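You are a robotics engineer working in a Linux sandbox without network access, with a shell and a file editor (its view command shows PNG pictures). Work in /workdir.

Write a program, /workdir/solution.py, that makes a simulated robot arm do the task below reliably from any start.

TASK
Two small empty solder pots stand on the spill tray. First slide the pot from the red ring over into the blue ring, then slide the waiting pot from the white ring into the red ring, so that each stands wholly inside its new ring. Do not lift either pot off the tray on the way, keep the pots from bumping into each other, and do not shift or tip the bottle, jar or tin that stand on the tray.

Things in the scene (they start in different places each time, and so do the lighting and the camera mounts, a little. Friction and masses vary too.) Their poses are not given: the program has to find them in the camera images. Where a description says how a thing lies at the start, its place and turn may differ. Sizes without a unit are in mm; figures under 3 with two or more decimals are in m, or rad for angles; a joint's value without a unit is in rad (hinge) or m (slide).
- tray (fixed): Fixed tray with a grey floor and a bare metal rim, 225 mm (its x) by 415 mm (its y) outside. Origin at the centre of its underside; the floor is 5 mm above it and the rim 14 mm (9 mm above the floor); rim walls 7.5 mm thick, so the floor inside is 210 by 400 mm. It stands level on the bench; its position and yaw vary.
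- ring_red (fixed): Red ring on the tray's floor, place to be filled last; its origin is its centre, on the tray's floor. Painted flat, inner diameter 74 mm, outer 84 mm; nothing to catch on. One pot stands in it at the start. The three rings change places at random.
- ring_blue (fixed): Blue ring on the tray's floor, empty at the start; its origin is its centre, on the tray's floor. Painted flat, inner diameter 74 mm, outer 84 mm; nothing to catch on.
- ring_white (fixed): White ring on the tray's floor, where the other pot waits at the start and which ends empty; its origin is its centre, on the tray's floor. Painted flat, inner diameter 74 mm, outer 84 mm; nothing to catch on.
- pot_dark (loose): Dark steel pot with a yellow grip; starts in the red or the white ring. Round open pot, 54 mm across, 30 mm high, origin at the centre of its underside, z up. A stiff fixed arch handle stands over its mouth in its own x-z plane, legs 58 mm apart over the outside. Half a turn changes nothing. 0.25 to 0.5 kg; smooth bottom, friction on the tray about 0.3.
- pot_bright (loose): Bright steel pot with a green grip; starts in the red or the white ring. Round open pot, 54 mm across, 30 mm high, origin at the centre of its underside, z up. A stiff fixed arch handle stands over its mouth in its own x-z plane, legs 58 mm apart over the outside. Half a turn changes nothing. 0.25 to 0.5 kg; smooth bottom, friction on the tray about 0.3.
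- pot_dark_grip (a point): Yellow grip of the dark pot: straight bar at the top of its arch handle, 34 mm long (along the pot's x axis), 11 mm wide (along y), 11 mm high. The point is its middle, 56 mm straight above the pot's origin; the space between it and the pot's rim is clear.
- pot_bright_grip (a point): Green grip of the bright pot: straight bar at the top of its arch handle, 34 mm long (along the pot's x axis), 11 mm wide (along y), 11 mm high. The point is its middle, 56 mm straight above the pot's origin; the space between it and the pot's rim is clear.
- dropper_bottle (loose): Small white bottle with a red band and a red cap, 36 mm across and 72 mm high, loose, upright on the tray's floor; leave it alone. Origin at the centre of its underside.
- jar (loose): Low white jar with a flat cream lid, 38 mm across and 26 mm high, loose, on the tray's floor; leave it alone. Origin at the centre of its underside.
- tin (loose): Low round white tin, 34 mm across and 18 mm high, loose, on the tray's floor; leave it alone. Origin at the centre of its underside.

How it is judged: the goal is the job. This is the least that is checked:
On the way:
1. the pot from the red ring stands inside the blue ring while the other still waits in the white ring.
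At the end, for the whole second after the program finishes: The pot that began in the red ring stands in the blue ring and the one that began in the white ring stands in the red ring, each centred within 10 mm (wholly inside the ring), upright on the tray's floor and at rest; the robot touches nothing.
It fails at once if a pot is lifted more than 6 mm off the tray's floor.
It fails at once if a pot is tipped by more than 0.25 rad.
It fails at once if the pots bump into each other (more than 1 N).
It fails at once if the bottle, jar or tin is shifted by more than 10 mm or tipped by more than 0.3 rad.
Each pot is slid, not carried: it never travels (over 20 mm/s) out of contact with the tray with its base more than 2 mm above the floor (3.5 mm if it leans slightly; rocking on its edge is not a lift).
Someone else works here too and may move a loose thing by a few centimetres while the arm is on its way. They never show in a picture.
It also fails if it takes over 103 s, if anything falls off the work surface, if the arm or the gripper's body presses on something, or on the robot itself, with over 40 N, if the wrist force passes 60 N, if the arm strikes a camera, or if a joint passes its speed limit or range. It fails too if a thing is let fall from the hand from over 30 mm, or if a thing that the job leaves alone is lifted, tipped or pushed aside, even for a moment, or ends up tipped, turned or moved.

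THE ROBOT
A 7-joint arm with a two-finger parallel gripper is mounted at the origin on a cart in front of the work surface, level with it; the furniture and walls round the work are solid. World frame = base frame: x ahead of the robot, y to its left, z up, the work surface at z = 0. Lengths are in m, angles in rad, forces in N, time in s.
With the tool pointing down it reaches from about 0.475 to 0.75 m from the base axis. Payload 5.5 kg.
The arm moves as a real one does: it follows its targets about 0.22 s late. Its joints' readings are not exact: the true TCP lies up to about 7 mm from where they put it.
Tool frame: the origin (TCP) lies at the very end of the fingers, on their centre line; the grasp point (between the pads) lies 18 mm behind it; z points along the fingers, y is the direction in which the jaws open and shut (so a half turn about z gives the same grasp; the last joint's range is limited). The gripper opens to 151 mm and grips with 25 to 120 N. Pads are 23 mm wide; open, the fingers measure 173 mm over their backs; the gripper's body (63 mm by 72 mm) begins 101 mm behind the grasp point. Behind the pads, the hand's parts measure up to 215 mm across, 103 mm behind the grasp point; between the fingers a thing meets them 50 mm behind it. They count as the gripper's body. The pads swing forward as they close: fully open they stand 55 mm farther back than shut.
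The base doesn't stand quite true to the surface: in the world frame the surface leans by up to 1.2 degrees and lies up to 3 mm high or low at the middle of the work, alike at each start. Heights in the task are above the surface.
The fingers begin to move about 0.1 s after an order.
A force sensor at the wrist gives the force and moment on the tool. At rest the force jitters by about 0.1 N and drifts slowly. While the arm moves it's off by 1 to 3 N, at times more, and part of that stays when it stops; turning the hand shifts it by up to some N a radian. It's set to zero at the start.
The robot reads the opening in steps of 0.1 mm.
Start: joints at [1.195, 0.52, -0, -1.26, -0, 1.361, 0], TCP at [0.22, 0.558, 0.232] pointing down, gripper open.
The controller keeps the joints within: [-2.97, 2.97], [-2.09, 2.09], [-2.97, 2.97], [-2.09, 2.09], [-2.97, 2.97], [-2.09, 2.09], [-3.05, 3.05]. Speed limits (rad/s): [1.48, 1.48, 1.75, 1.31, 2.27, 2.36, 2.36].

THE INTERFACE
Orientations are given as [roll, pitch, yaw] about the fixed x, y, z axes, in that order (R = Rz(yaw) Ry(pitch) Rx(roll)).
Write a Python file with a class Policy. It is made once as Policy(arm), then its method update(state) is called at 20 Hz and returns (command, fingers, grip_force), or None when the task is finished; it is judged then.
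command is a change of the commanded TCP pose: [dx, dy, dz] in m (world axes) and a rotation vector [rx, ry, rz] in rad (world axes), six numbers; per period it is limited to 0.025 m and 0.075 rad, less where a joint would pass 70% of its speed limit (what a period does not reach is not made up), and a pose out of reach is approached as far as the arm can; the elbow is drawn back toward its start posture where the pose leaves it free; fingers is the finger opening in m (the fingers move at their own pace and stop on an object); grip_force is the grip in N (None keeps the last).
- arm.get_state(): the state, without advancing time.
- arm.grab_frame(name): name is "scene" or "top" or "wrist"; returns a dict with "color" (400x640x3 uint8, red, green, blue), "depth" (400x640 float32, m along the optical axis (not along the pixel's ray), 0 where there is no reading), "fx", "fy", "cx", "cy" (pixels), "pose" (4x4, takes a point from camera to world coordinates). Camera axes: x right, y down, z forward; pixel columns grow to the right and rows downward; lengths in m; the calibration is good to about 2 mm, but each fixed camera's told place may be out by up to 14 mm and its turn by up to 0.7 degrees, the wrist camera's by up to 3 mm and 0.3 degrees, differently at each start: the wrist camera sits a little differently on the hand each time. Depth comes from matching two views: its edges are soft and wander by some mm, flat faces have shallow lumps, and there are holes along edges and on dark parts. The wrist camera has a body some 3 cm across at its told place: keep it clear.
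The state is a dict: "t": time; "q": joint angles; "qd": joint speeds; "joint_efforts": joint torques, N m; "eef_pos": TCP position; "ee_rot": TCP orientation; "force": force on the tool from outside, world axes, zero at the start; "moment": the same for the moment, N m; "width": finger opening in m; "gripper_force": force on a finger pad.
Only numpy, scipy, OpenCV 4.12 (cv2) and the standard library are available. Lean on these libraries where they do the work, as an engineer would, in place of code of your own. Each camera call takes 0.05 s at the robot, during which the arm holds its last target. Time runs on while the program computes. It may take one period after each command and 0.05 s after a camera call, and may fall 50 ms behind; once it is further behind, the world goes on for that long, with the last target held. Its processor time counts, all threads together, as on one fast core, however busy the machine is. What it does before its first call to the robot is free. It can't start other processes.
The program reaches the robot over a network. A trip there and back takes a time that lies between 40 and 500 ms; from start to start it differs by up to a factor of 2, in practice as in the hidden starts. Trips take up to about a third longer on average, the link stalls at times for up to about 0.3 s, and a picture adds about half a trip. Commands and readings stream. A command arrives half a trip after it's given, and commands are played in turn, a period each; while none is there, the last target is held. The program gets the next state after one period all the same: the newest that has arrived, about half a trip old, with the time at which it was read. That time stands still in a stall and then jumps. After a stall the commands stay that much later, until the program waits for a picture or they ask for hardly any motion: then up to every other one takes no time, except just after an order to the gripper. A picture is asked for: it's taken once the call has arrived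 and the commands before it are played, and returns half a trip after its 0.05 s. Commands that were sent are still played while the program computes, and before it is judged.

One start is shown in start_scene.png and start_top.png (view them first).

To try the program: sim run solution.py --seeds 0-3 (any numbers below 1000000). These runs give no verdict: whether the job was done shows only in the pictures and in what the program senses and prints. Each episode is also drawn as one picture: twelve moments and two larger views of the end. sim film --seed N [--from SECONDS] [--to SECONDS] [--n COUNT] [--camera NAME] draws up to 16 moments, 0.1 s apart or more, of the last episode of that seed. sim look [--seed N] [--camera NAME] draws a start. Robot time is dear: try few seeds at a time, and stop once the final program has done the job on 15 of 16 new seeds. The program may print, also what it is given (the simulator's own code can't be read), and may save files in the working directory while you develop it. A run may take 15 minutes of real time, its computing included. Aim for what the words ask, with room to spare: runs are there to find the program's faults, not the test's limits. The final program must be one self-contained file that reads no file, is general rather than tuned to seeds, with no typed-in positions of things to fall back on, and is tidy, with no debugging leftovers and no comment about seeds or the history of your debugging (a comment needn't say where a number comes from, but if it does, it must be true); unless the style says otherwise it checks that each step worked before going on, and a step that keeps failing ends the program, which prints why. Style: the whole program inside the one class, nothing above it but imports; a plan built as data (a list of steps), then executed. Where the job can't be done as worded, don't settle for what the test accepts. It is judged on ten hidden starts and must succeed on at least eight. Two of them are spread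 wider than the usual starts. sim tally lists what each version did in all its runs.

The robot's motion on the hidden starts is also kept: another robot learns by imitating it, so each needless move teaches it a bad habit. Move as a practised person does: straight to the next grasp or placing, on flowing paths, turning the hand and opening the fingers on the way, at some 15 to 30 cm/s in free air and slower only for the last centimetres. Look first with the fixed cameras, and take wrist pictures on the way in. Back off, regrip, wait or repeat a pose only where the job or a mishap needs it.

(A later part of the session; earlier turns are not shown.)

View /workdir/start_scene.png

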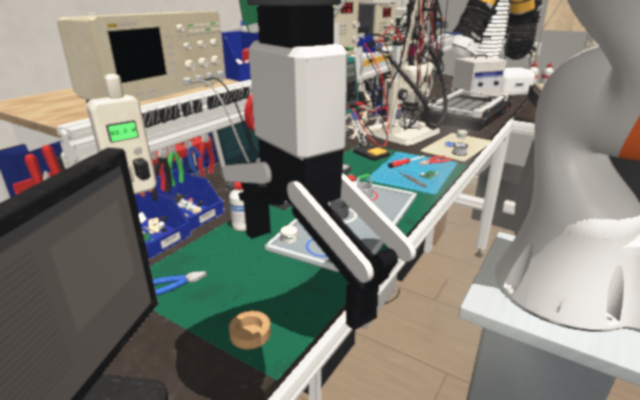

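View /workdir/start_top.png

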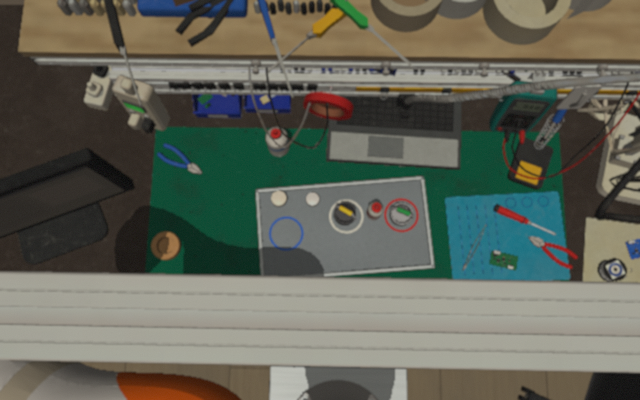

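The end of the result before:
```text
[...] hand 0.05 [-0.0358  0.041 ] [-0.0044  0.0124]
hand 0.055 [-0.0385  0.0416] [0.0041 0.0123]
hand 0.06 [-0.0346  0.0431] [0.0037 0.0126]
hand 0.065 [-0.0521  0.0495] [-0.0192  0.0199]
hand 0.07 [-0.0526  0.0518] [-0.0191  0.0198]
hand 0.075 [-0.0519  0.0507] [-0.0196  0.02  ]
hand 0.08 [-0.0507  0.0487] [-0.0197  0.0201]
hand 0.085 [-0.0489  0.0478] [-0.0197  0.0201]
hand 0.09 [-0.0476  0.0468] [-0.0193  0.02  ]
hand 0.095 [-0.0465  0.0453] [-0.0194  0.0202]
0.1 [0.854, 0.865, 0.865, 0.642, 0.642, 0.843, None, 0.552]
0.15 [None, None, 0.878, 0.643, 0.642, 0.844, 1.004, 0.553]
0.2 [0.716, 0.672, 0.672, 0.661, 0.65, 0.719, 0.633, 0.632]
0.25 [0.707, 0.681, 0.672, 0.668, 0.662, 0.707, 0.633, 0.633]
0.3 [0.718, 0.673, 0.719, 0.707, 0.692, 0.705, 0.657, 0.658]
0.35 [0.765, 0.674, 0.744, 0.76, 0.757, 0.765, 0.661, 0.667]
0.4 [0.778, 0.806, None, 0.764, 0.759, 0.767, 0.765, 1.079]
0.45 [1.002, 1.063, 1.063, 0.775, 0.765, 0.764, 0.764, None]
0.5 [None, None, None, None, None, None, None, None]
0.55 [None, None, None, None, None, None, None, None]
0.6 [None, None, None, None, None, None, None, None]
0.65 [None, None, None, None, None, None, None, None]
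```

```bash
cd /workdir; cat > solution.py <<'E'
import cv2
import numpy as np
from scipy import interpolate, ndimage, optimize, spatial
from scipy.sparse import coo_matrix, csgraph
from scipy.spatial.transform import Rotation


class Policy:
    """Slides two solder pots from ring to ring, holding each by its grip.

    Rings, pots and obstacles are kept in the tray's frame, and every wrist picture places the tray
    anew. Heights are above the tray's floor. A hand pose is [x, y, z, yaw, slope_x, slope_y]: the
    tool points straight at a plane with those slopes. Steps are generators that yield a command per
    period and raise RuntimeError when their check fails.
    """

    # The things (m)
    FLOOR_HALF = np.array([0.105, 0.200])
    FLOOR_HEIGHT, RIM_HEIGHT, RIM_WIDTH = 0.005, 0.009, 0.0075
    RING_RADIUS = 0.0395
    POT_RADIUS, POT_LIP_RADIUS, POT_HEIGHT = 0.029, 0.026, 0.030
    GRIP_HEIGHT, GRIP_LENGTH, GRIP_WIDTH = 0.056, 0.034, 0.011
    OBSTACLE_RADIUS, BOTTLE_HEIGHT = 0.019, 0.072

    # The robot
    PERIOD = 0.05
    SERVO_LAG = 0.12
    MIN_REACH = 0.405
    WRIST_RANGE = 2.9
    CAMERA_OFFSET = np.array([0.091, -0.025, -0.223])

    # The motion
    HOVER_HEIGHT, GRASP_HEIGHT = 0.105, 0.042
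    OPENING, GRIP_FORCE = 0.045, 25.0
    AIR_SPEED, NEAR_SPEED, SLIDE_SPEED, TURN_RATE = 0.28, 0.12, 0.12, 1.1
    PRESS, STIFFNESS, FORCE_LIMIT = 5.0, 20000.0, 30.0
    CLEARANCE, WALL_CLEARANCE, MIN_CLEARANCE = 0.022, 0.014, 0.003
    CENTRED, INSIDE = 0.0035, 0.008
    TRIES, TIME_LIMIT = 3, 95.0

    CELL = 0.002

    def __init__(self, arm):
        self.arm = arm
        self.plan = [
            ("survey",),
            ("approach", "first", "blue"),
            ("grasp", "first"),
            ("slide", "first", "blue"),
            ("release",),
            ("approach", "second", "red"),
            ("grasp", "second"),
            ("slide", "second", "red"),
            ("release",),
            ("withdraw",),
        ]
        self.state = None
        self.target = None
        self.fingers = self.OPENING
        self.free_force = np.zeros(3)
        self.plane = None
        self.tray = np.zeros(3)
        self.rings, self.pots, self.grip_colours, self.grip_turns = {}, {}, {}, {}
        self.obstacles = None
        self.clutter = None
        self.commands = self.execute()

    def update(self, state):
        self.state = state
        if self.target is None:
            self.target = np.r_[state["eef_pos"], state["ee_rot"][2], 0.0, 0.0]
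        return next(self.commands, None)

    def execute(self):
        """Runs the plan. After a failed step it lets go and resumes from the latest approach."""
        index = resume = 0
        failures = [0] * len(self.plan)
        while index < len(self.plan):
            name, *args = self.plan[index]
            if name == "approach":
                resume = index
            try:
                yield from getattr(self, name)(*args)
                index += 1
            except RuntimeError as error:
                failures[index] += 1
                print(f"{self.state['t']:.1f} s: {name} failed: {error}")
                if self.fingers < self.OPENING:
                    yield from self.let_go()
                if failures[index] >= self.TRIES or self.state["t"] > self.TIME_LIMIT:
                    print(f"giving up at step '{name}': {error}")
                    return
                index = resume
        print(f"done after {self.state['t']:.1f} s")

    # ---------------------------------------------------------------- steps

    def survey(self):
        """Finds the tray and all that is on it with the top camera."""
        yield self.command(self.target)
        view = self.take_picture("top")
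        points = view["points"][::2, ::2]
        reach = np.hypot(points[..., 0], points[..., 1])
        ahead = view["valid"][::2, ::2] & (points[..., 0] > 0.3) & (reach < 0.8)
        self.plane = self.fit_plane(points[ahead & (abs(points[..., 2]) < 0.05)])
        self.plane[2] += self.FLOOR_HEIGHT
        self.find_tray(view)
        self.fit_floor(view, margin=0.01)
        grips = {colour: self.find_grip(view, colour) for colour in ("yellow", "green")}
        if any(grip is None for grip in grips.values()):
            raise RuntimeError("a pot's grip is not in the top picture")
        order = sorted(grips, key=lambda colour: np.linalg.norm(grips[colour][0] - self.rings["red"]))
        for pot, colour in zip(("first", "second"), order):
            self.grip_colours[pot] = colour
            self.pots[pot], self.grip_turns[pot], _ = grips[colour]
        bottle, low = self.find_obstacles(view)
        if len(bottle) + len(low) < 3:
            raise RuntimeError("the bottle, jar and tin are not all in the top picture")
        self.obstacles = np.array(bottle + low)
        steady = cv2.morphologyEx(view["depth"], cv2.MORPH_GRADIENT, np.ones((3, 3)))[::2, ::2] < 0.03
        self.clutter = spatial.cKDTree(points[ahead & steady & (points[..., 2] < 0.7)])

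    def approach(self, pot, ring):
        """Brings the hand over a pot, turned to its grip, and looks at it on the way in."""
        for _ in range(self.TRIES):
            yaw = self.choose_yaw(pot, ring)
            heading = np.array([np.cos(yaw), np.sin(yaw)])
            # Staying a little short keeps the grip clear of the fingers in the picture.
            hover = self.hand_pose(self.to_world(self.pots[pot]) - 0.015 * heading, self.HOVER_HEIGHT, yaw)
            yield from self.glide(self.arc_to(hover), self.AIR_SPEED)
            if pot in self.look():
                return
        raise RuntimeError(f"no clear view of the {pot} pot's grip")

    def grasp(self, pot):
        """Lowers the fingers round the grip and shuts them."""
        yaw = self.nearest_half_turn(self.tray[2] + self.grip_turns[pot], self.target[3])
        goal = self.hand_pose(self.to_world(self.pots[pot]), self.GRASP_HEIGHT, yaw)
        above = goal.copy()
        above[2] = self.target[2]
        self.free_force = self.state["force"].copy()
        yield from self.glide(self.bezier([self.target, above, (above + goal) / 2, goal]), self.NEAR_SPEED)
        yield from self.hold(0.1)
        self.fingers = 0.0
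        yield from self.hold(0.45)
        self.look(held=pot)
        yield from self.wait_for(lambda: self.state["gripper_force"] > self.GRIP_FORCE / 2
                                 or self.state["width"] < self.GRIP_WIDTH / 2, "the fingers did not shut")
        self.check_hold()

    def slide(self, pot, ring):
        """Slides the held pot round the obstacles until the wrist camera sees it centred in the ring."""
        press = 0.0
        for _ in range(self.TRIES):
            route = self.to_world(self.find_route(pot, self.rings[ring]))
            shift = route - route[0]
            path = np.tile(self.target, (len(route), 1))
            path[:, :2] += shift
            path[:, 2] += shift @ self.plane[:2]
            yield from self.drag(path)
            self.pots[pot] = self.rings[ring].copy()
            yield from self.hold(0.1)
            if pot not in self.look(held=pot):
                raise RuntimeError("the held pot is not in the wrist picture")
            if self.miss(pot, ring) < self.CENTRED:
                return
        if self.miss(pot, ring) > self.INSIDE:
            raise RuntimeError(f"the pot stays {1000 * self.miss(pot, ring):.0f} mm off the {ring} ring's centre")

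    def release(self):
        """Opens the fingers and makes sure they are off the grip before the hand rises."""
        self.fingers = self.OPENING
        yield from self.wait_for(lambda: self.state["width"] > self.GRIP_WIDTH + 0.002, "the fingers did not open")

    def withdraw(self):
        """Lifts the hand clear and checks where the pots stand."""
        yield from self.rise()
        self.look()
        for pot, ring in (("first", "blue"), ("second", "red")):
            print(f"{pot} pot: {1000 * self.miss(pot, ring):.1f} mm from the {ring} ring's centre")
        if self.miss("second", "red") > self.INSIDE:
            raise RuntimeError("the second pot is not inside the red ring")

    # ---------------------------------------------------------------- motion

    def command(self, pose):
        """The command that takes the arm's target to a hand pose."""
        turn = self.orientation(pose) * self.orientation(self.target).inv()
        change = np.r_[pose[:3] - self.target[:3], turn.as_rotvec()]
        self.target = np.array(pose)
        return change, self.fingers, self.GRIP_FORCE

    @staticmethod
    def orientation(pose):
        return Rotation.from_rotvec([pose[5], -pose[4], 0.0]) * Rotation.from_euler("xyz", [np.pi, 0.0, pose[3]])

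    def hand_pose(self, xy, height, yaw):
        return np.r_[self.above_floor(xy, height), yaw, self.plane[:2]]

    def hold(self, seconds):
        for _ in range(round(seconds / self.PERIOD)):
            yield self.command(self.target)

    def wait_for(self, condition, complaint):
        deadline = self.state["t"] + 2.5
        while not condition():
            if self.state["t"] > deadline:
                raise RuntimeError(complaint)
            yield self.command(self.target)

    def timed(self, path, speed, ramp):
        """A path's poses, one per period, easing in and out."""
        steps = np.diff(path, axis=0)
        cost = np.maximum(np.linalg.norm(steps[:, :3], axis=1) / speed, abs(steps[:, 3]) / self.TURN_RATE)
        progress = np.r_[0.0, np.cumsum(cost + 1e-9)]
        ramp = min(ramp, max(np.sqrt(ramp * progress[-1]), 0.15))
        count = int(np.ceil((max(progress[-1], ramp) + ramp) / self.PERIOD))
        times = (np.arange(count) + 0.5) * self.PERIOD
        pace = np.sin(np.pi / 2 * np.minimum(np.minimum(times, times[::-1]) / ramp, 1.0)) ** 2
        share = np.r_[0.0, np.cumsum(pace)] / pace.sum()
        return interpolate.make_interp_spline(progress / progress[-1], path, k=1)(share)

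    def glide(self, path, speed):
        """Follows a path through free air."""
        for pose in self.timed(path, speed, ramp=0.45)[1:]:
            if self.state["force"][2] - self.free_force[2] > self.FORCE_LIMIT / 2 and pose[2] < self.target[2]:
                raise RuntimeError("the hand met something on its way down")
            yield self.command(pose)

    def drag(self, path):
        """Follows a path with the held pot, keeping it lightly pressed on the floor."""
        poses = self.timed(path, self.SLIDE_SPEED, ramp=0.5)
        # Leading by the servo's lag keeps the arm from cutting corners.
        poses[1:-1] += self.SERVO_LAG * (poses[2:] - poses[:-2]) / (2 * self.PERIOD)
        sink = 0.0
        for pose in poses[1:]:
            self.check_hold()
            load = self.state["force"][2] - self.free_force[2]
            sink += self.PERIOD * np.clip((self.PRESS - load) / self.STIFFNESS, -0.002, 0.002)
            pose[2] -= sink
            yield self.command(pose)

    def check_hold(self):
        if abs(self.state["width"] - self.GRIP_WIDTH) > 0.004:
            raise RuntimeError(f"the fingers are {1000 * self.state['width']:.0f} mm apart, not on the grip")
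        if np.linalg.norm(self.state["force"] - self.free_force) > self.FORCE_LIMIT:
            raise RuntimeError("the pot is caught on something")

    def rise(self):
        goal = self.target.copy()
        goal[2] = max(goal[2], self.above_floor(goal[:2], self.HOVER_HEIGHT)[2])
        yield from self.glide(np.array([self.target, goal]), self.AIR_SPEED)

    def let_go(self):
        self.fingers = self.OPENING
        yield from self.hold(0.5)

    def arc_to(self, goal):
        """A path to a hovering pose that, from among the things, first rises clear of them."""
        start = self.target
        if start[2] > goal[2] - 0.02:
            return np.array([start, goal])
        knee = start.copy()
        knee[2] = self.above_floor(start[:2], self.BOTTLE_HEIGHT - 0.005)[2]
        corner = knee.copy()
        corner[2] = goal[2] + 0.02
        return np.vstack([start, self.bezier([knee, corner, (corner + goal) / 2, goal])])

    @staticmethod
    def bezier(controls):
        return interpolate.BPoly(np.array(controls)[:, None], [0, 1])(np.linspace(0, 1, 40))

    @staticmethod
    def nearest_half_turn(angle, reference):
        return angle + np.pi * np.round((reference - angle) / np.pi)

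    def choose_yaw(self, pot, ring):
        """Of the half turns that fit the grip, the nearest one that suits the wrist joint and camera."""
        ends = self.to_world(np.array([self.pots[pot], self.rings[ring]]))
        bearings = np.arctan2(ends[:, 1], ends[:, 0])

        def cost(yaw):
            hands = np.array([self.hand_pose(xy, height, yaw)[:3] for xy in np.linspace(*ends, 8)
                              for height in (self.GRASP_HEIGHT, self.HOVER_HEIGHT)])
            cameras = hands + self.orientation(np.r_[0, 0, 0, yaw, 0, 0]).apply(self.CAMERA_OFFSET)
            crowding = max(0.05 - self.clutter.query(cameras, distance_upper_bound=0.05)[0].min(), 0.0)
            beyond = max(abs(yaw - bearings).max() - self.WRIST_RANGE, 0.0)
            return abs(yaw - self.target[3]) + 200 * crowding + 1000 * beyond

        nearest = self.nearest_half_turn(self.tray[2] + self.grip_turns[pot], self.target[3])
        return min(nearest + np.pi * np.arange(-1, 2), key=cost)

    # ---------------------------------------------------------------- route

    def gaps(self, pot, places):
        """For a pot at each place: its gaps to the things and the rim, and the gaps wanted."""
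        others = [place for name, place in self.pots.items() if name != pot]
        radii = self.POT_RADIUS + np.r_[[self.OBSTACLE_RADIUS] * len(self.obstacles), self.POT_RADIUS]
        things = spatial.distance.cdist(places, np.vstack([self.obstacles, others])) - radii
        walls = self.FLOOR_HALF - self.POT_RADIUS - abs(places)
        reach = np.linalg.norm(self.to_world(places), axis=1) - self.MIN_REACH + self.MIN_CLEARANCE
        wanted = np.r_[[self.CLEARANCE] * len(radii), [self.WALL_CLEARANCE] * 3]
        return np.c_[things, walls, reach], wanted

    def crowding(self, pot, places):
        gaps, wanted = self.gaps(pot, places)
        return np.maximum(1 - gaps / wanted, 0.0)

    def find_route(self, pot, goal):
        """A short, smooth route with room to spare: a grid search, then relaxed like an elastic band."""
        start = self.pots[pot]
        if np.linalg.norm(goal - start) < 0.015:
            return np.array([start, goal])
        cell = 2 * self.CELL
        grid = self.grid(self.FLOOR_HALF, cell)
        places, ids = grid.reshape(-1, 2), np.arange(grid.size // 2).reshape(grid.shape[:2])
        toll = 1 + 30 * (self.crowding(pot, places) ** 4).sum(axis=1)
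        pairs = [(ids[1:], ids[:-1]), (ids[:, 1:], ids[:, :-1]),
                 (ids[1:, 1:], ids[:-1, :-1]), (ids[1:, :-1], ids[:-1, 1:])]
        a, b = (np.concatenate([pair[side].ravel() for pair in pairs]) for side in (0, 1))
        weights = np.linalg.norm(places[a] - places[b], axis=1) * (toll[a] + toll[b])
        node, last = spatial.distance.cdist([start, goal], places).argmin(axis=1)
        _, toward = csgraph.dijkstra(coo_matrix((weights, (a, b)), (ids.size, ids.size)), directed=False,
                                     indices=last, return_predecessors=True)
        rough = [start]
        while (node := toward[node]) != last:
            rough.append(places[node])
        rough = np.array(rough + [goal])
        knots = np.linspace(0, 1, 18)
        band = interpolate.make_interp_spline(np.linspace(0, 1, len(rough)), rough, k=1)(knots)
        spacing = np.linalg.norm(np.diff(band, axis=0), axis=1).mean()

        def strain(inner):
            points = np.vstack([start, inner.reshape(-1, 2), goal])
            return np.r_[np.diff(points, axis=0).ravel() / spacing,
                         0.03 * np.diff(points, 2, axis=0).ravel() / spacing ** 2,
                         6 * self.crowding(pot, points[1:-1]).ravel() ** 2]

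        band[1:-1] = optimize.least_squares(strain, band[1:-1].ravel(), x_scale=0.01, ftol=1e-3,
                                            max_nfev=15).x.reshape(-1, 2)
        route = interpolate.CubicSpline(knots, band, bc_type="natural")(np.linspace(0, 1, 120))
        gaps = self.gaps(pot, route)[0]
        needed = np.minimum(self.MIN_CLEARANCE, gaps[[0, -1]].min(axis=0) - 0.001)
        if (gaps < needed).any() or gaps[-1].min() < -0.004:
            raise RuntimeError("there is no free route for the pot")
        return route

    def miss(self, pot, ring):
        return np.linalg.norm(self.pots[pot] - self.rings[ring])

    # ---------------------------------------------------------------- geometry

    @staticmethod
    def placed(points, pose):
        cos, sin = np.cos(pose[2]), np.sin(pose[2])
        return points @ np.array([[cos, sin], [-sin, cos]]) + pose[:2]

    def to_world(self, points):
        return self.placed(points, self.tray)

    def to_tray(self, points):
        return self.placed(points - self.tray[:2], [0.0, 0.0, -self.tray[2]])

    def above_floor(self, xy, height):
        return np.concatenate([xy, (xy @ self.plane[:2] + self.plane[2] + height)[..., None]], axis=-1)

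    @staticmethod
    def grid(half, cell):
        x, y = (cell * np.arange(-n, n + 1) for n in np.ceil(np.asarray(half) / cell))
        return np.stack(np.meshgrid(x, y, indexing="ij"), axis=-1)

    def rim_outline(self):
        x, y = self.FLOOR_HALF + self.RIM_WIDTH / 2
        corners = np.array([[x, y], [-x, y], [-x, -y], [x, -y], [x, y]])
        return np.vstack([np.linspace(a, b, int(np.linalg.norm(b - a) / 0.004), endpoint=False)
                          for a, b in zip(corners, corners[1:])])

    @staticmethod
    def fit_plane(points):
        """[a, b, c] of the plane z = a x + b y + c that most of the points lie on."""
        if len(points) < 300:
            raise RuntimeError("too little of the work surface is in the picture")
        terms, z = np.c_[points[:, :2], np.ones(len(points))], points[:, 2]
        plane = np.array([0.0, 0.0, np.median(z)])
        for band in (0.012, 0.006, 0.004, 0.003):
            near = abs(terms @ plane - z) < band
            plane = np.linalg.lstsq(terms[near], z[near], rcond=None)[0]
        return plane

    @staticmethod
    def fit_circle(points, centre, radius):
        """Centre of the circle of known radius near a guess; None if too little of it shows."""
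        for band in (0.010, 0.005):
            near = points[abs(np.linalg.norm(points - centre, axis=1) - radius) < band]
            sectors = np.unique(np.floor(np.arctan2(*(near - centre).T) * 12 / np.pi))
            if len(sectors) < 8:
                return None
            centre = optimize.least_squares(lambda c: np.linalg.norm(near - c, axis=1) - radius, centre,
                                            loss="soft_l1", f_scale=0.002, x_scale=0.001).x
        return centre

    # ---------------------------------------------------------------- vision

    def take_picture(self, camera):
        view = dict(self.arm.grab_frame(camera))
        self.state = self.arm.get_state()
        rows, columns = np.indices(view["depth"].shape, dtype=np.float32)
        rays = np.dstack([(columns - view["cx"]) / view["fx"], (rows - view["cy"]) / view["fy"], np.ones_like(rows)])
        view["rays"] = cv2.transform(rays, view["pose"][:3, :3])
        view["points"] = view["rays"] * view["depth"][..., None] + view["pose"][:3, 3].astype(np.float32)
        view["valid"] = view["depth"] > 0
        return view

    def look(self, held=None):
        """Updates all that a wrist picture shows; returns the pots that it shows well."""
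        view = self.take_picture("wrist")
        self.fit_floor(view, margin=0.025)
        self.align_tray(view)
        self.fit_floor(view, margin=0.008)
        on_floor = abs(view["height"]) < 0.004
        for ring, centre in self.rings.items():
            paint = self.cast(view, on_floor & self.coloured(view["color"], ring), 0.0)
            found = self.fit_circle(paint, centre, self.RING_RADIUS)
            self.rings[ring] = centre if found is None else found
        taller = cv2.dilate(np.uint8(view["height"] > self.POT_HEIGHT + 0.006), np.ones((7, 7))) > 0
        lips = self.to_tray(view["points"][(view["height"] > self.POT_HEIGHT - 0.006) & ~taller][:, :2])
        seen = []
        for pot, colour in self.grip_colours.items():
            if pot == held:
                found = self.fit_circle(lips, self.to_tray(self.state["eef_pos"][:2]), self.POT_LIP_RADIUS)
                if found is not None:
                    self.pots[pot] = found
                    seen.append(pot)
            elif (grip := self.find_grip(view, colour)) is not None:
                centre, turn, length = grip
                if length > 0.85 * self.GRIP_LENGTH:
                    self.pots[pot], self.grip_turns[pot] = centre, turn
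                    seen.append(pot)
                elif np.linalg.norm(centre - self.pots[pot]) > self.GRIP_LENGTH / 2:
                    self.pots[pot] = centre
        bottle, low = self.find_obstacles(view)
        if bottle:
            self.obstacles[0] = bottle[0]
        if low:
            found, known = optimize.linear_sum_assignment(spatial.distance.cdist(low, self.obstacles[1:]))
            self.obstacles[1 + known] = np.array(low)[found]
        return seen

    def fit_floor(self, view, margin):
        """Fits the floor's plane and gives each pixel its height above it (NaN without depth)."""
        points = view["points"][::2, ::2][view["valid"][::2, ::2]]
        inside = (abs(self.to_tray(points[:, :2])) < self.FLOOR_HALF - margin).all(axis=1)
        self.plane = self.fit_plane(points[inside & (abs(points[:, 2]) < 0.05)])
        height = view["points"] @ np.r_[-self.plane[:2], 1.0].astype(np.float32) - np.float32(self.plane[2])
        view["height"] = np.where(view["valid"], height, np.float32(np.nan))

    def sample(self, view, layer, places, height):
        """A picture's layer as seen from straight above, at places on a plane parallel to the floor."""
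        pose = view["pose"]
        local = (self.above_floor(self.to_world(places), height) - pose[:3, 3]) @ pose[:3, :3]
        pixels = local[..., :2] / local[..., 2:] * [view["fx"], view["fy"]] + [view["cx"], view["cy"]]
        return cv2.remap(view[layer], np.float32(pixels), None, cv2.INTER_LINEAR,
                         borderValue=np.nan if layer == "height" else 0)

    def cast(self, view, mask, height):
        """Where the rays of the masked pixels meet a plane parallel to the floor."""
        rays, origin, normal = view["rays"][mask], view["pose"][:3, 3], np.r_[-self.plane[:2], 1.0]
        lengths = (self.plane[2] + height - origin @ normal) / (rays @ normal)
        return self.to_tray(origin[:2] + lengths[:, None] * rays[:, :2])

    @staticmethod
    def coloured(image, colour):
        low, high = {"red": (-10, 10), "yellow": (18, 36), "green": (48, 85), "blue": (100, 125)}[colour]
        hue, saturation, value = cv2.split(cv2.cvtColor(image, cv2.COLOR_RGB2HSV))
        return ((hue.astype(np.int16) - low) % 180 <= high - low) & (saturation > 100) & (value > 35)

    @staticmethod
    def thin_lines(tint):
        """From 0 to 1: how clearly each cell lies on a thin line that outshines its surroundings."""
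        ridge = cv2.morphologyEx(cv2.GaussianBlur(tint, (0, 0), 0.7), cv2.MORPH_TOPHAT, np.ones((7, 7)))
        return np.tanh(ridge / 25)

    def fit_rim(self, evidence, places, guess):
        """The tray pose, near a guess, that lays its rim best on a map of where rim is seen."""
        outline, blurred = self.rim_outline(), cv2.GaussianBlur(evidence, (0, 0), 1.5)
        scale = np.array([0.004, 0.004, 0.02])

        def misfit(step):
            cells = (self.placed(outline, guess + step * scale) - places[0, 0]) / self.CELL
            return 0.002 * step @ step - ndimage.map_coordinates(blurred, cells.T, order=1).mean()

        fit = optimize.minimize(misfit, np.zeros(3), method="Nelder-Mead",
                                options={"initial_simplex": np.eye(4, 3), "xatol": 0.02})
        if -fit.fun < 0.1:
            raise RuntimeError("the tray's rim is not in the picture")
        pose = guess + fit.x * scale
        return np.r_[self.to_world(pose[:2]), self.tray[2] + pose[2]]

    def stencil(self, points, half):
        """A map, centred on the origin, with the cells under the points set."""
        middle = np.ceil(np.asarray(half) / self.CELL).astype(int)
        image = np.zeros(2 * middle + 1, np.float32)
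        image[tuple((np.round(points / self.CELL).astype(int) + middle).T)] = 1
        return image

    def ring_outline(self):
        angles = np.linspace(0, 2 * np.pi, 120, endpoint=False)
        return self.RING_RADIUS * np.c_[np.cos(angles), np.sin(angles)]

    def find_tray(self, view):
        """Searches the bench for the red and blue rings, then for the bright rim round them."""
        self.tray = np.zeros(3)
        places = self.grid([0.28, 0.55], self.CELL) + [0.55, 0.0]
        red, green, blue = cv2.split(np.float32(self.sample(view, "color", places, 0.0)))
        stencil = self.stencil(self.ring_outline(), [0.042, 0.042])
        rings = {}
        for ring, tint in (("red", red - (green + blue) / 2), ("blue", blue - (red + green) / 2)):
            score = cv2.filter2D(self.thin_lines(tint), -1, stencil / stencil.sum())
            if score.max() < 0.5:
                raise RuntimeError(f"the {ring} ring is not in the top picture")
            rings[ring] = places.reshape(-1, 2)[score.argmax()]
        along = rings["red"] - rings["blue"]
        self.tray = np.r_[(rings["red"] + rings["blue"]) / 2, np.arctan2(along[1], along[0]) - np.pi / 2]
        places = self.grid([0.30, 0.37], self.CELL)
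        bright = self.thin_lines(np.float32(self.sample(view, "color", places, self.RIM_HEIGHT).min(axis=2)))
        half, candidates = np.array([0.21, 0.24]), []
        for turn in np.arange(-0.5, 0.51, 0.04):
            stencil = self.stencil(self.placed(self.rim_outline(), [0, 0, turn]), half)
            score = cv2.matchTemplate(bright, stencil / stencil.sum(), cv2.TM_CCORR)
            candidates.append((score.max(), *self.peak_offset(score), turn))
        self.tray = self.fit_rim(bright, places, np.array(max(candidates)[1:]))
        self.rings = {ring: self.to_tray(centre) for ring, centre in rings.items()}
        if (abs(np.array(list(self.rings.values()))) > self.FLOOR_HALF - self.POT_RADIUS).any():
            raise RuntimeError("the rings found do not lie on the tray found")

    def peak_offset(self, score):
        """How far a score map's peak lies from its middle."""
        return self.CELL * (np.array(np.unravel_index(score.argmax(), score.shape)) - np.array(score.shape) // 2)

    def align_tray(self, view):
        """Corrects the tray's pose from its rim and rings in a wrist picture."""
        half = self.FLOOR_HALF + 0.01
        places = self.grid(half + 0.05, self.CELL)
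        rim = np.float32(abs(self.sample(view, "height", places, self.RIM_HEIGHT) - self.RIM_HEIGHT) < 0.003)
        score = cv2.matchTemplate(cv2.GaussianBlur(rim, (0, 0), 1.0), self.stencil(self.rim_outline(), half),
                                  cv2.TM_CCORR)
        floor = self.sample(view, "color", places, 0.0)
        for ring, centre in self.rings.items():
            score += cv2.matchTemplate(np.float32(self.coloured(floor, ring)),
                                       self.stencil(self.ring_outline() + centre, half), cv2.TM_CCORR)
        self.tray = self.fit_rim(rim, places, np.r_[self.peak_offset(score), 0.0])

    def find_grip(self, view, colour):
        """Centre, direction and visible length of the grip of that colour; None if it is not seen."""
        mask = self.coloured(view["color"], colour) & ~(view["height"] < 0.02) & ~(view["height"] > 0.075)
        mask[mask] = (abs(self.cast(view, mask, self.GRIP_HEIGHT)) < self.FLOOR_HALF - 0.008).all(axis=1)
        count, labels, stats, _ = cv2.connectedComponentsWithStats(np.uint8(mask))
        if count < 2 or stats[1:, cv2.CC_STAT_AREA].max() < 25:
            return None
        points = self.cast(view, labels == 1 + stats[1:, cv2.CC_STAT_AREA].argmax(), self.GRIP_HEIGHT)
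        centre, camera = points.mean(axis=0), view["pose"][:3, 3]
        # Seen at a slant, the bar's own height smears its outline along the line of sight.
        smear = self.GRIP_WIDTH * (centre - self.to_tray(camera[:2])) / (camera[2] - self.GRIP_HEIGHT)
        spreads, axes = np.linalg.eigh(np.cov(points.T) - np.outer(smear, smear) / 12)
        return centre, np.arctan2(axes[1, 1], axes[0, 1]), np.sqrt(12 * max(spreads[1], 0.0))

    def find_obstacles(self, view):
        """The bottle, by its red cap, and the jar and tin, by their flat lids, as far as they show."""
        places = self.grid(self.FLOOR_HALF, self.CELL)
        height = self.sample(view, "height", places, self.BOTTLE_HEIGHT)
        cap = (height > 0.055) & self.coloured(self.sample(view, "color", places, self.BOTTLE_HEIGHT), "red")
        bottle = self.find_discs(np.float32(cap) - (height < 0.04), places, 0.009, 1)
        height = self.sample(view, "height", places, 0.022)
        lid = (height > 0.011) & (height < 0.033)
        for centre, radius in [(c, self.POT_RADIUS + 0.002) for c in self.pots.values()] + [(c, 0.019) for c in bottle]:
            lid &= np.linalg.norm(places - centre, axis=2) > radius
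        return bottle, self.find_discs(np.float32(lid) - (height < 0.008), places, 0.017, 2)

    def find_discs(self, evidence, places, radius, count):
        """Centres of up to that many discs in a map of evidence for (1) and against (-1) them."""
        disc = np.float32(np.linalg.norm(self.grid([radius, radius], self.CELL), axis=2) <= radius)
        score = cv2.filter2D(evidence, -1, disc / disc.sum(), borderType=cv2.BORDER_CONSTANT)
        centres = []
        while len(centres) < count and score.max() > 0.55:
            near = np.linalg.norm(places - places.reshape(-1, 2)[score.argmax()], axis=2) < 2 * radius
            centres.append(places[near & (score > score.max() - 0.08)].mean(axis=0))
            score[near] = 0
        return centres
E
cat > off.py <<'E'
import sys,time,pickle,numpy as np,cv2
from solution import Policy
np.set_printoptions(precision=1,suppress=True,linewidth=220)
class Arm:
    def grab_frame(s,n): return s.f
    def get_state(s): return s.f['st']
def show(p): return f"tray {p.tray*1000} pl {p.plane*1000} R {p.rings['red']*1e3} B {p.rings['blue']*1e3} P {p.pots['first']*1e3} {np.degrees(p.grip_turns['first'])%180:.0f} {p.pots['second']*1e3} {np.degrees(p.grip_turns['second'])%180:.0f} O {p.obstacles.ravel()*1e3}"
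for fn in sys.argv[1:]:
    d=pickle.load(open(fn,'rb')); a=Arm(); p=Policy(a); p.target=np.zeros(6); print(fn)
    for i,f in enumerate(d['fr']):
        a.f=f; t=time.process_time()
        if i==0: list(p.survey()); r=''
        elif f['name']=='wrist': r=p.look(f.get('held'))
        else: continue
        print('%.2f'%(time.process_time()-t),show(p),r)
        if i==1:
            t=time.process_time(); rt=p.find_route('first',p.rings['blue']); print('route %.2f'%(time.process_time()-t),p.gaps('first',rt)[0].min(0)*1e3)
E
OMP_NUM_THREADS=1 python off.py data/p1_*.pkl
```

```text
data/p1_0.pkl
0.35 tray [ 497.7   -3.2 -107.2] pl [-6.8 15.3 13.8] R [  5.6 156.7] B [  19.5 -159.6] P [  5.5 160.3] 143 [20.3 -4.3] 32 O [ 48.9 -73.4  39.3  75.   78.8 158.4] 
0.14 tray [495.8  -3.  -91.9] pl [ 1.2 20.4  8.6] R [  6.6 159.4] B [  17.8 -158.7] P [  4.  161.1] 143 [17.8 -3. ] 31 O [ 48.9 -73.4  40.4  73.6  80.  156.5] ['first', 'second']
route 0.06 [22.9 21.7 28.1 18.2 17.6  9.9 35.1]
0.12 tray [496.6  -2.8 -91.8] pl [ 1.  20.4  8.7] R [  5.9 159.2] B [  17. -159.] P [  3.3 160.9] 145 [17.2 -3.4] 32 O [ 48.9 -73.4  39.2  73.2  79.3 155.3] ['first', 'second']
0.11 tray [495.8  -2.9 -92.3] pl [ 0.9 20.2  8.5] R [  6.6 159.1] B [  17.9 -158.9] P [  3.9 160.7] 143 [17.8 -3.4] 31 O [ 48.9 -73.4  40.7  73.8  79.3 155.3] ['first', 'second']
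0.10 tray [496.5  -3.5 -92. ] pl [ 1.  20.4  8.5] R [  5.8 159.3] B [  17.9 -158.9] P [  3.3 161. ] 143 [17.1 -3. ] 31 O [ 48.9 -73.4  39.8  74.   79.3 156.7] ['first', 'second']
0.10 tray [494.1  -6.5 -97.3] pl [-2.8 16.5 11.7] R [  6.1 159.7] B [  18.8 -158.1] P [  3.4 161.8] 143 [18.9 -2.6] 30 O [ 48.  -73.3  40.   73.6  79.3 155.3] ['first', 'second']
0.11 tray [494.9  -6.3 -97.3] pl [-2.9 16.1 11.8] R [  5.4 159.2] B [  17.9 -158.9] P [  2.6 161.3] 144 [17.9 -3.2] 30 O [ 47.  -73.6  40.   73.6  79.  155. ] ['first', 'second']
0.13 tray [494.2  -6.  -97.3] pl [-2.7 16.4 11.5] R [  6.3 158.8] B [  18.9 -159.2] P [  3.4 161.1] 143 [18.5 -3.4] 30 O [ 48.  -74.   40.   72.4  81.  154. ] ['first', 'second']
0.13 tray [ 494.    -7.3 -102. ] pl [-2.6 16.7 11.4] R [  5.7 159.9] B [  19.8 -157.7] P [  2.9 162.2] 144 [18.7 -2. ] 31 O [ 50.3 -69.4  40.4  74.   79.3 155.3] ['first', 'second']
data/p1_1.pkl
0.30 tray [  473.7   160.8 -3052.8] pl [-8.9 24.4  0.8] R [-6.4 -0.6] B [  16.5 -149.2] P [-5.4  0.7] 144 [-13.7 152.2] 161 O [ -78.9  -81.3   -8.2   78.7  -77.7 -152.3] 
0.12 tray [  487.6   146.1 -3050. ] pl [-2.7 18.5 10.1] R [-6.2 -2. ] B [  15.9 -149.4] P [-4.6 -0.9] 140 [-12.9 151.7] 163 O [ -77.9  -82.    -5.7   78.9  -79.3 -150.7] ['first', 'second']
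route 0.02 [ 35.7  31.8  46.5  94.8  60.1  21.6 111.7]
0.12 tray [  487.6   146.1 -3045.8] pl [-2.3 18.3 10. ] R [-6.3 -1.8] B [  15.2 -149.2] P [-4.8 -0.7] 141 [-12.3 152.1] 162 O [ -78.8  -81.5   -5.3   80.4  -80.  -149. ] ['first', 'second']
0.10 tray [  488.3   146.4 -3045.6] pl [-2.2 18.3  9.8] R [-5.5 -1.5] B [  15.9 -148.9] P [-4.  -0.3] 140 [-11.6 152.2] 162 O [ -77.8  -81.4   -5.4   79.9  -79.3 -148.7] ['first', 'second']
0.11 tray [  487.6   146.1 -3045.6] pl [-2.2 18.1  9.8] R [-6.2 -1.6] B [  15.1 -149. ] P [-4.5 -0.5] 141 [-12.3 151.7] 162 O [ -78.8  -82.2   -6.    80.   -81.  -149. ] ['first', 'second']
0.10 tray [  486.7   144.2 -3048.2] pl [-2.  15.7 10.4] R [-5.9 -2.7] B [  15.7 -149.9] P [-4.1 -1.6] 140 [-11.9 150.9] 161 O [ -77.3  -83.6   -5.2   79.5  -80.5 -148. ] ['first', 'second']
0.10 tray [  486.5   144.1 -3052.3] pl [-2.1 15.2 10.5] R [-6.  -2.4] B [  16.2 -149.6] P [-4.2 -1.5] 140 [-12.8 151. ] 163 O [ -77.4  -84.1   -5.7   80.2  -79.2 -148.4] ['first', 'second']
0.10 tray [  486.7   144.1 -3055.5] pl [-1.9 15.5 10.3] R [-5.9 -2.5] B [  16.8 -149.6] P [-3.9 -1.7] 141 [-12.9 150.7] 163 O [ -77.   -84.5   -5.8   80.1  -79.2 -148.4] ['first', 'second']
0.10 tray [  486.7   143.9 -3051.1] pl [-1.6 15.2 10.1] R [-6.  -2.5] B [  16.2 -149.8] P [-4.1 -1.7] 141 [-11.9 150.8] 161 O [ -77.6  -83.9   -7.2   79.5  -79.2 -148.4] ['first', 'second']
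data/p1_2.pkl
Traceback (most recent call last):
  File "/workdir/off.py", line 12, in <module>
    if i==0: list(p.survey()); r=''
             ~~~~^^^^^^^^^^^^
  File "/workdir/solution.py", line 118, in survey
    raise RuntimeError("the bottle, jar and tin are not all in the top picture")
RuntimeError: the bottle, jar and tin are not all in the top picture
```

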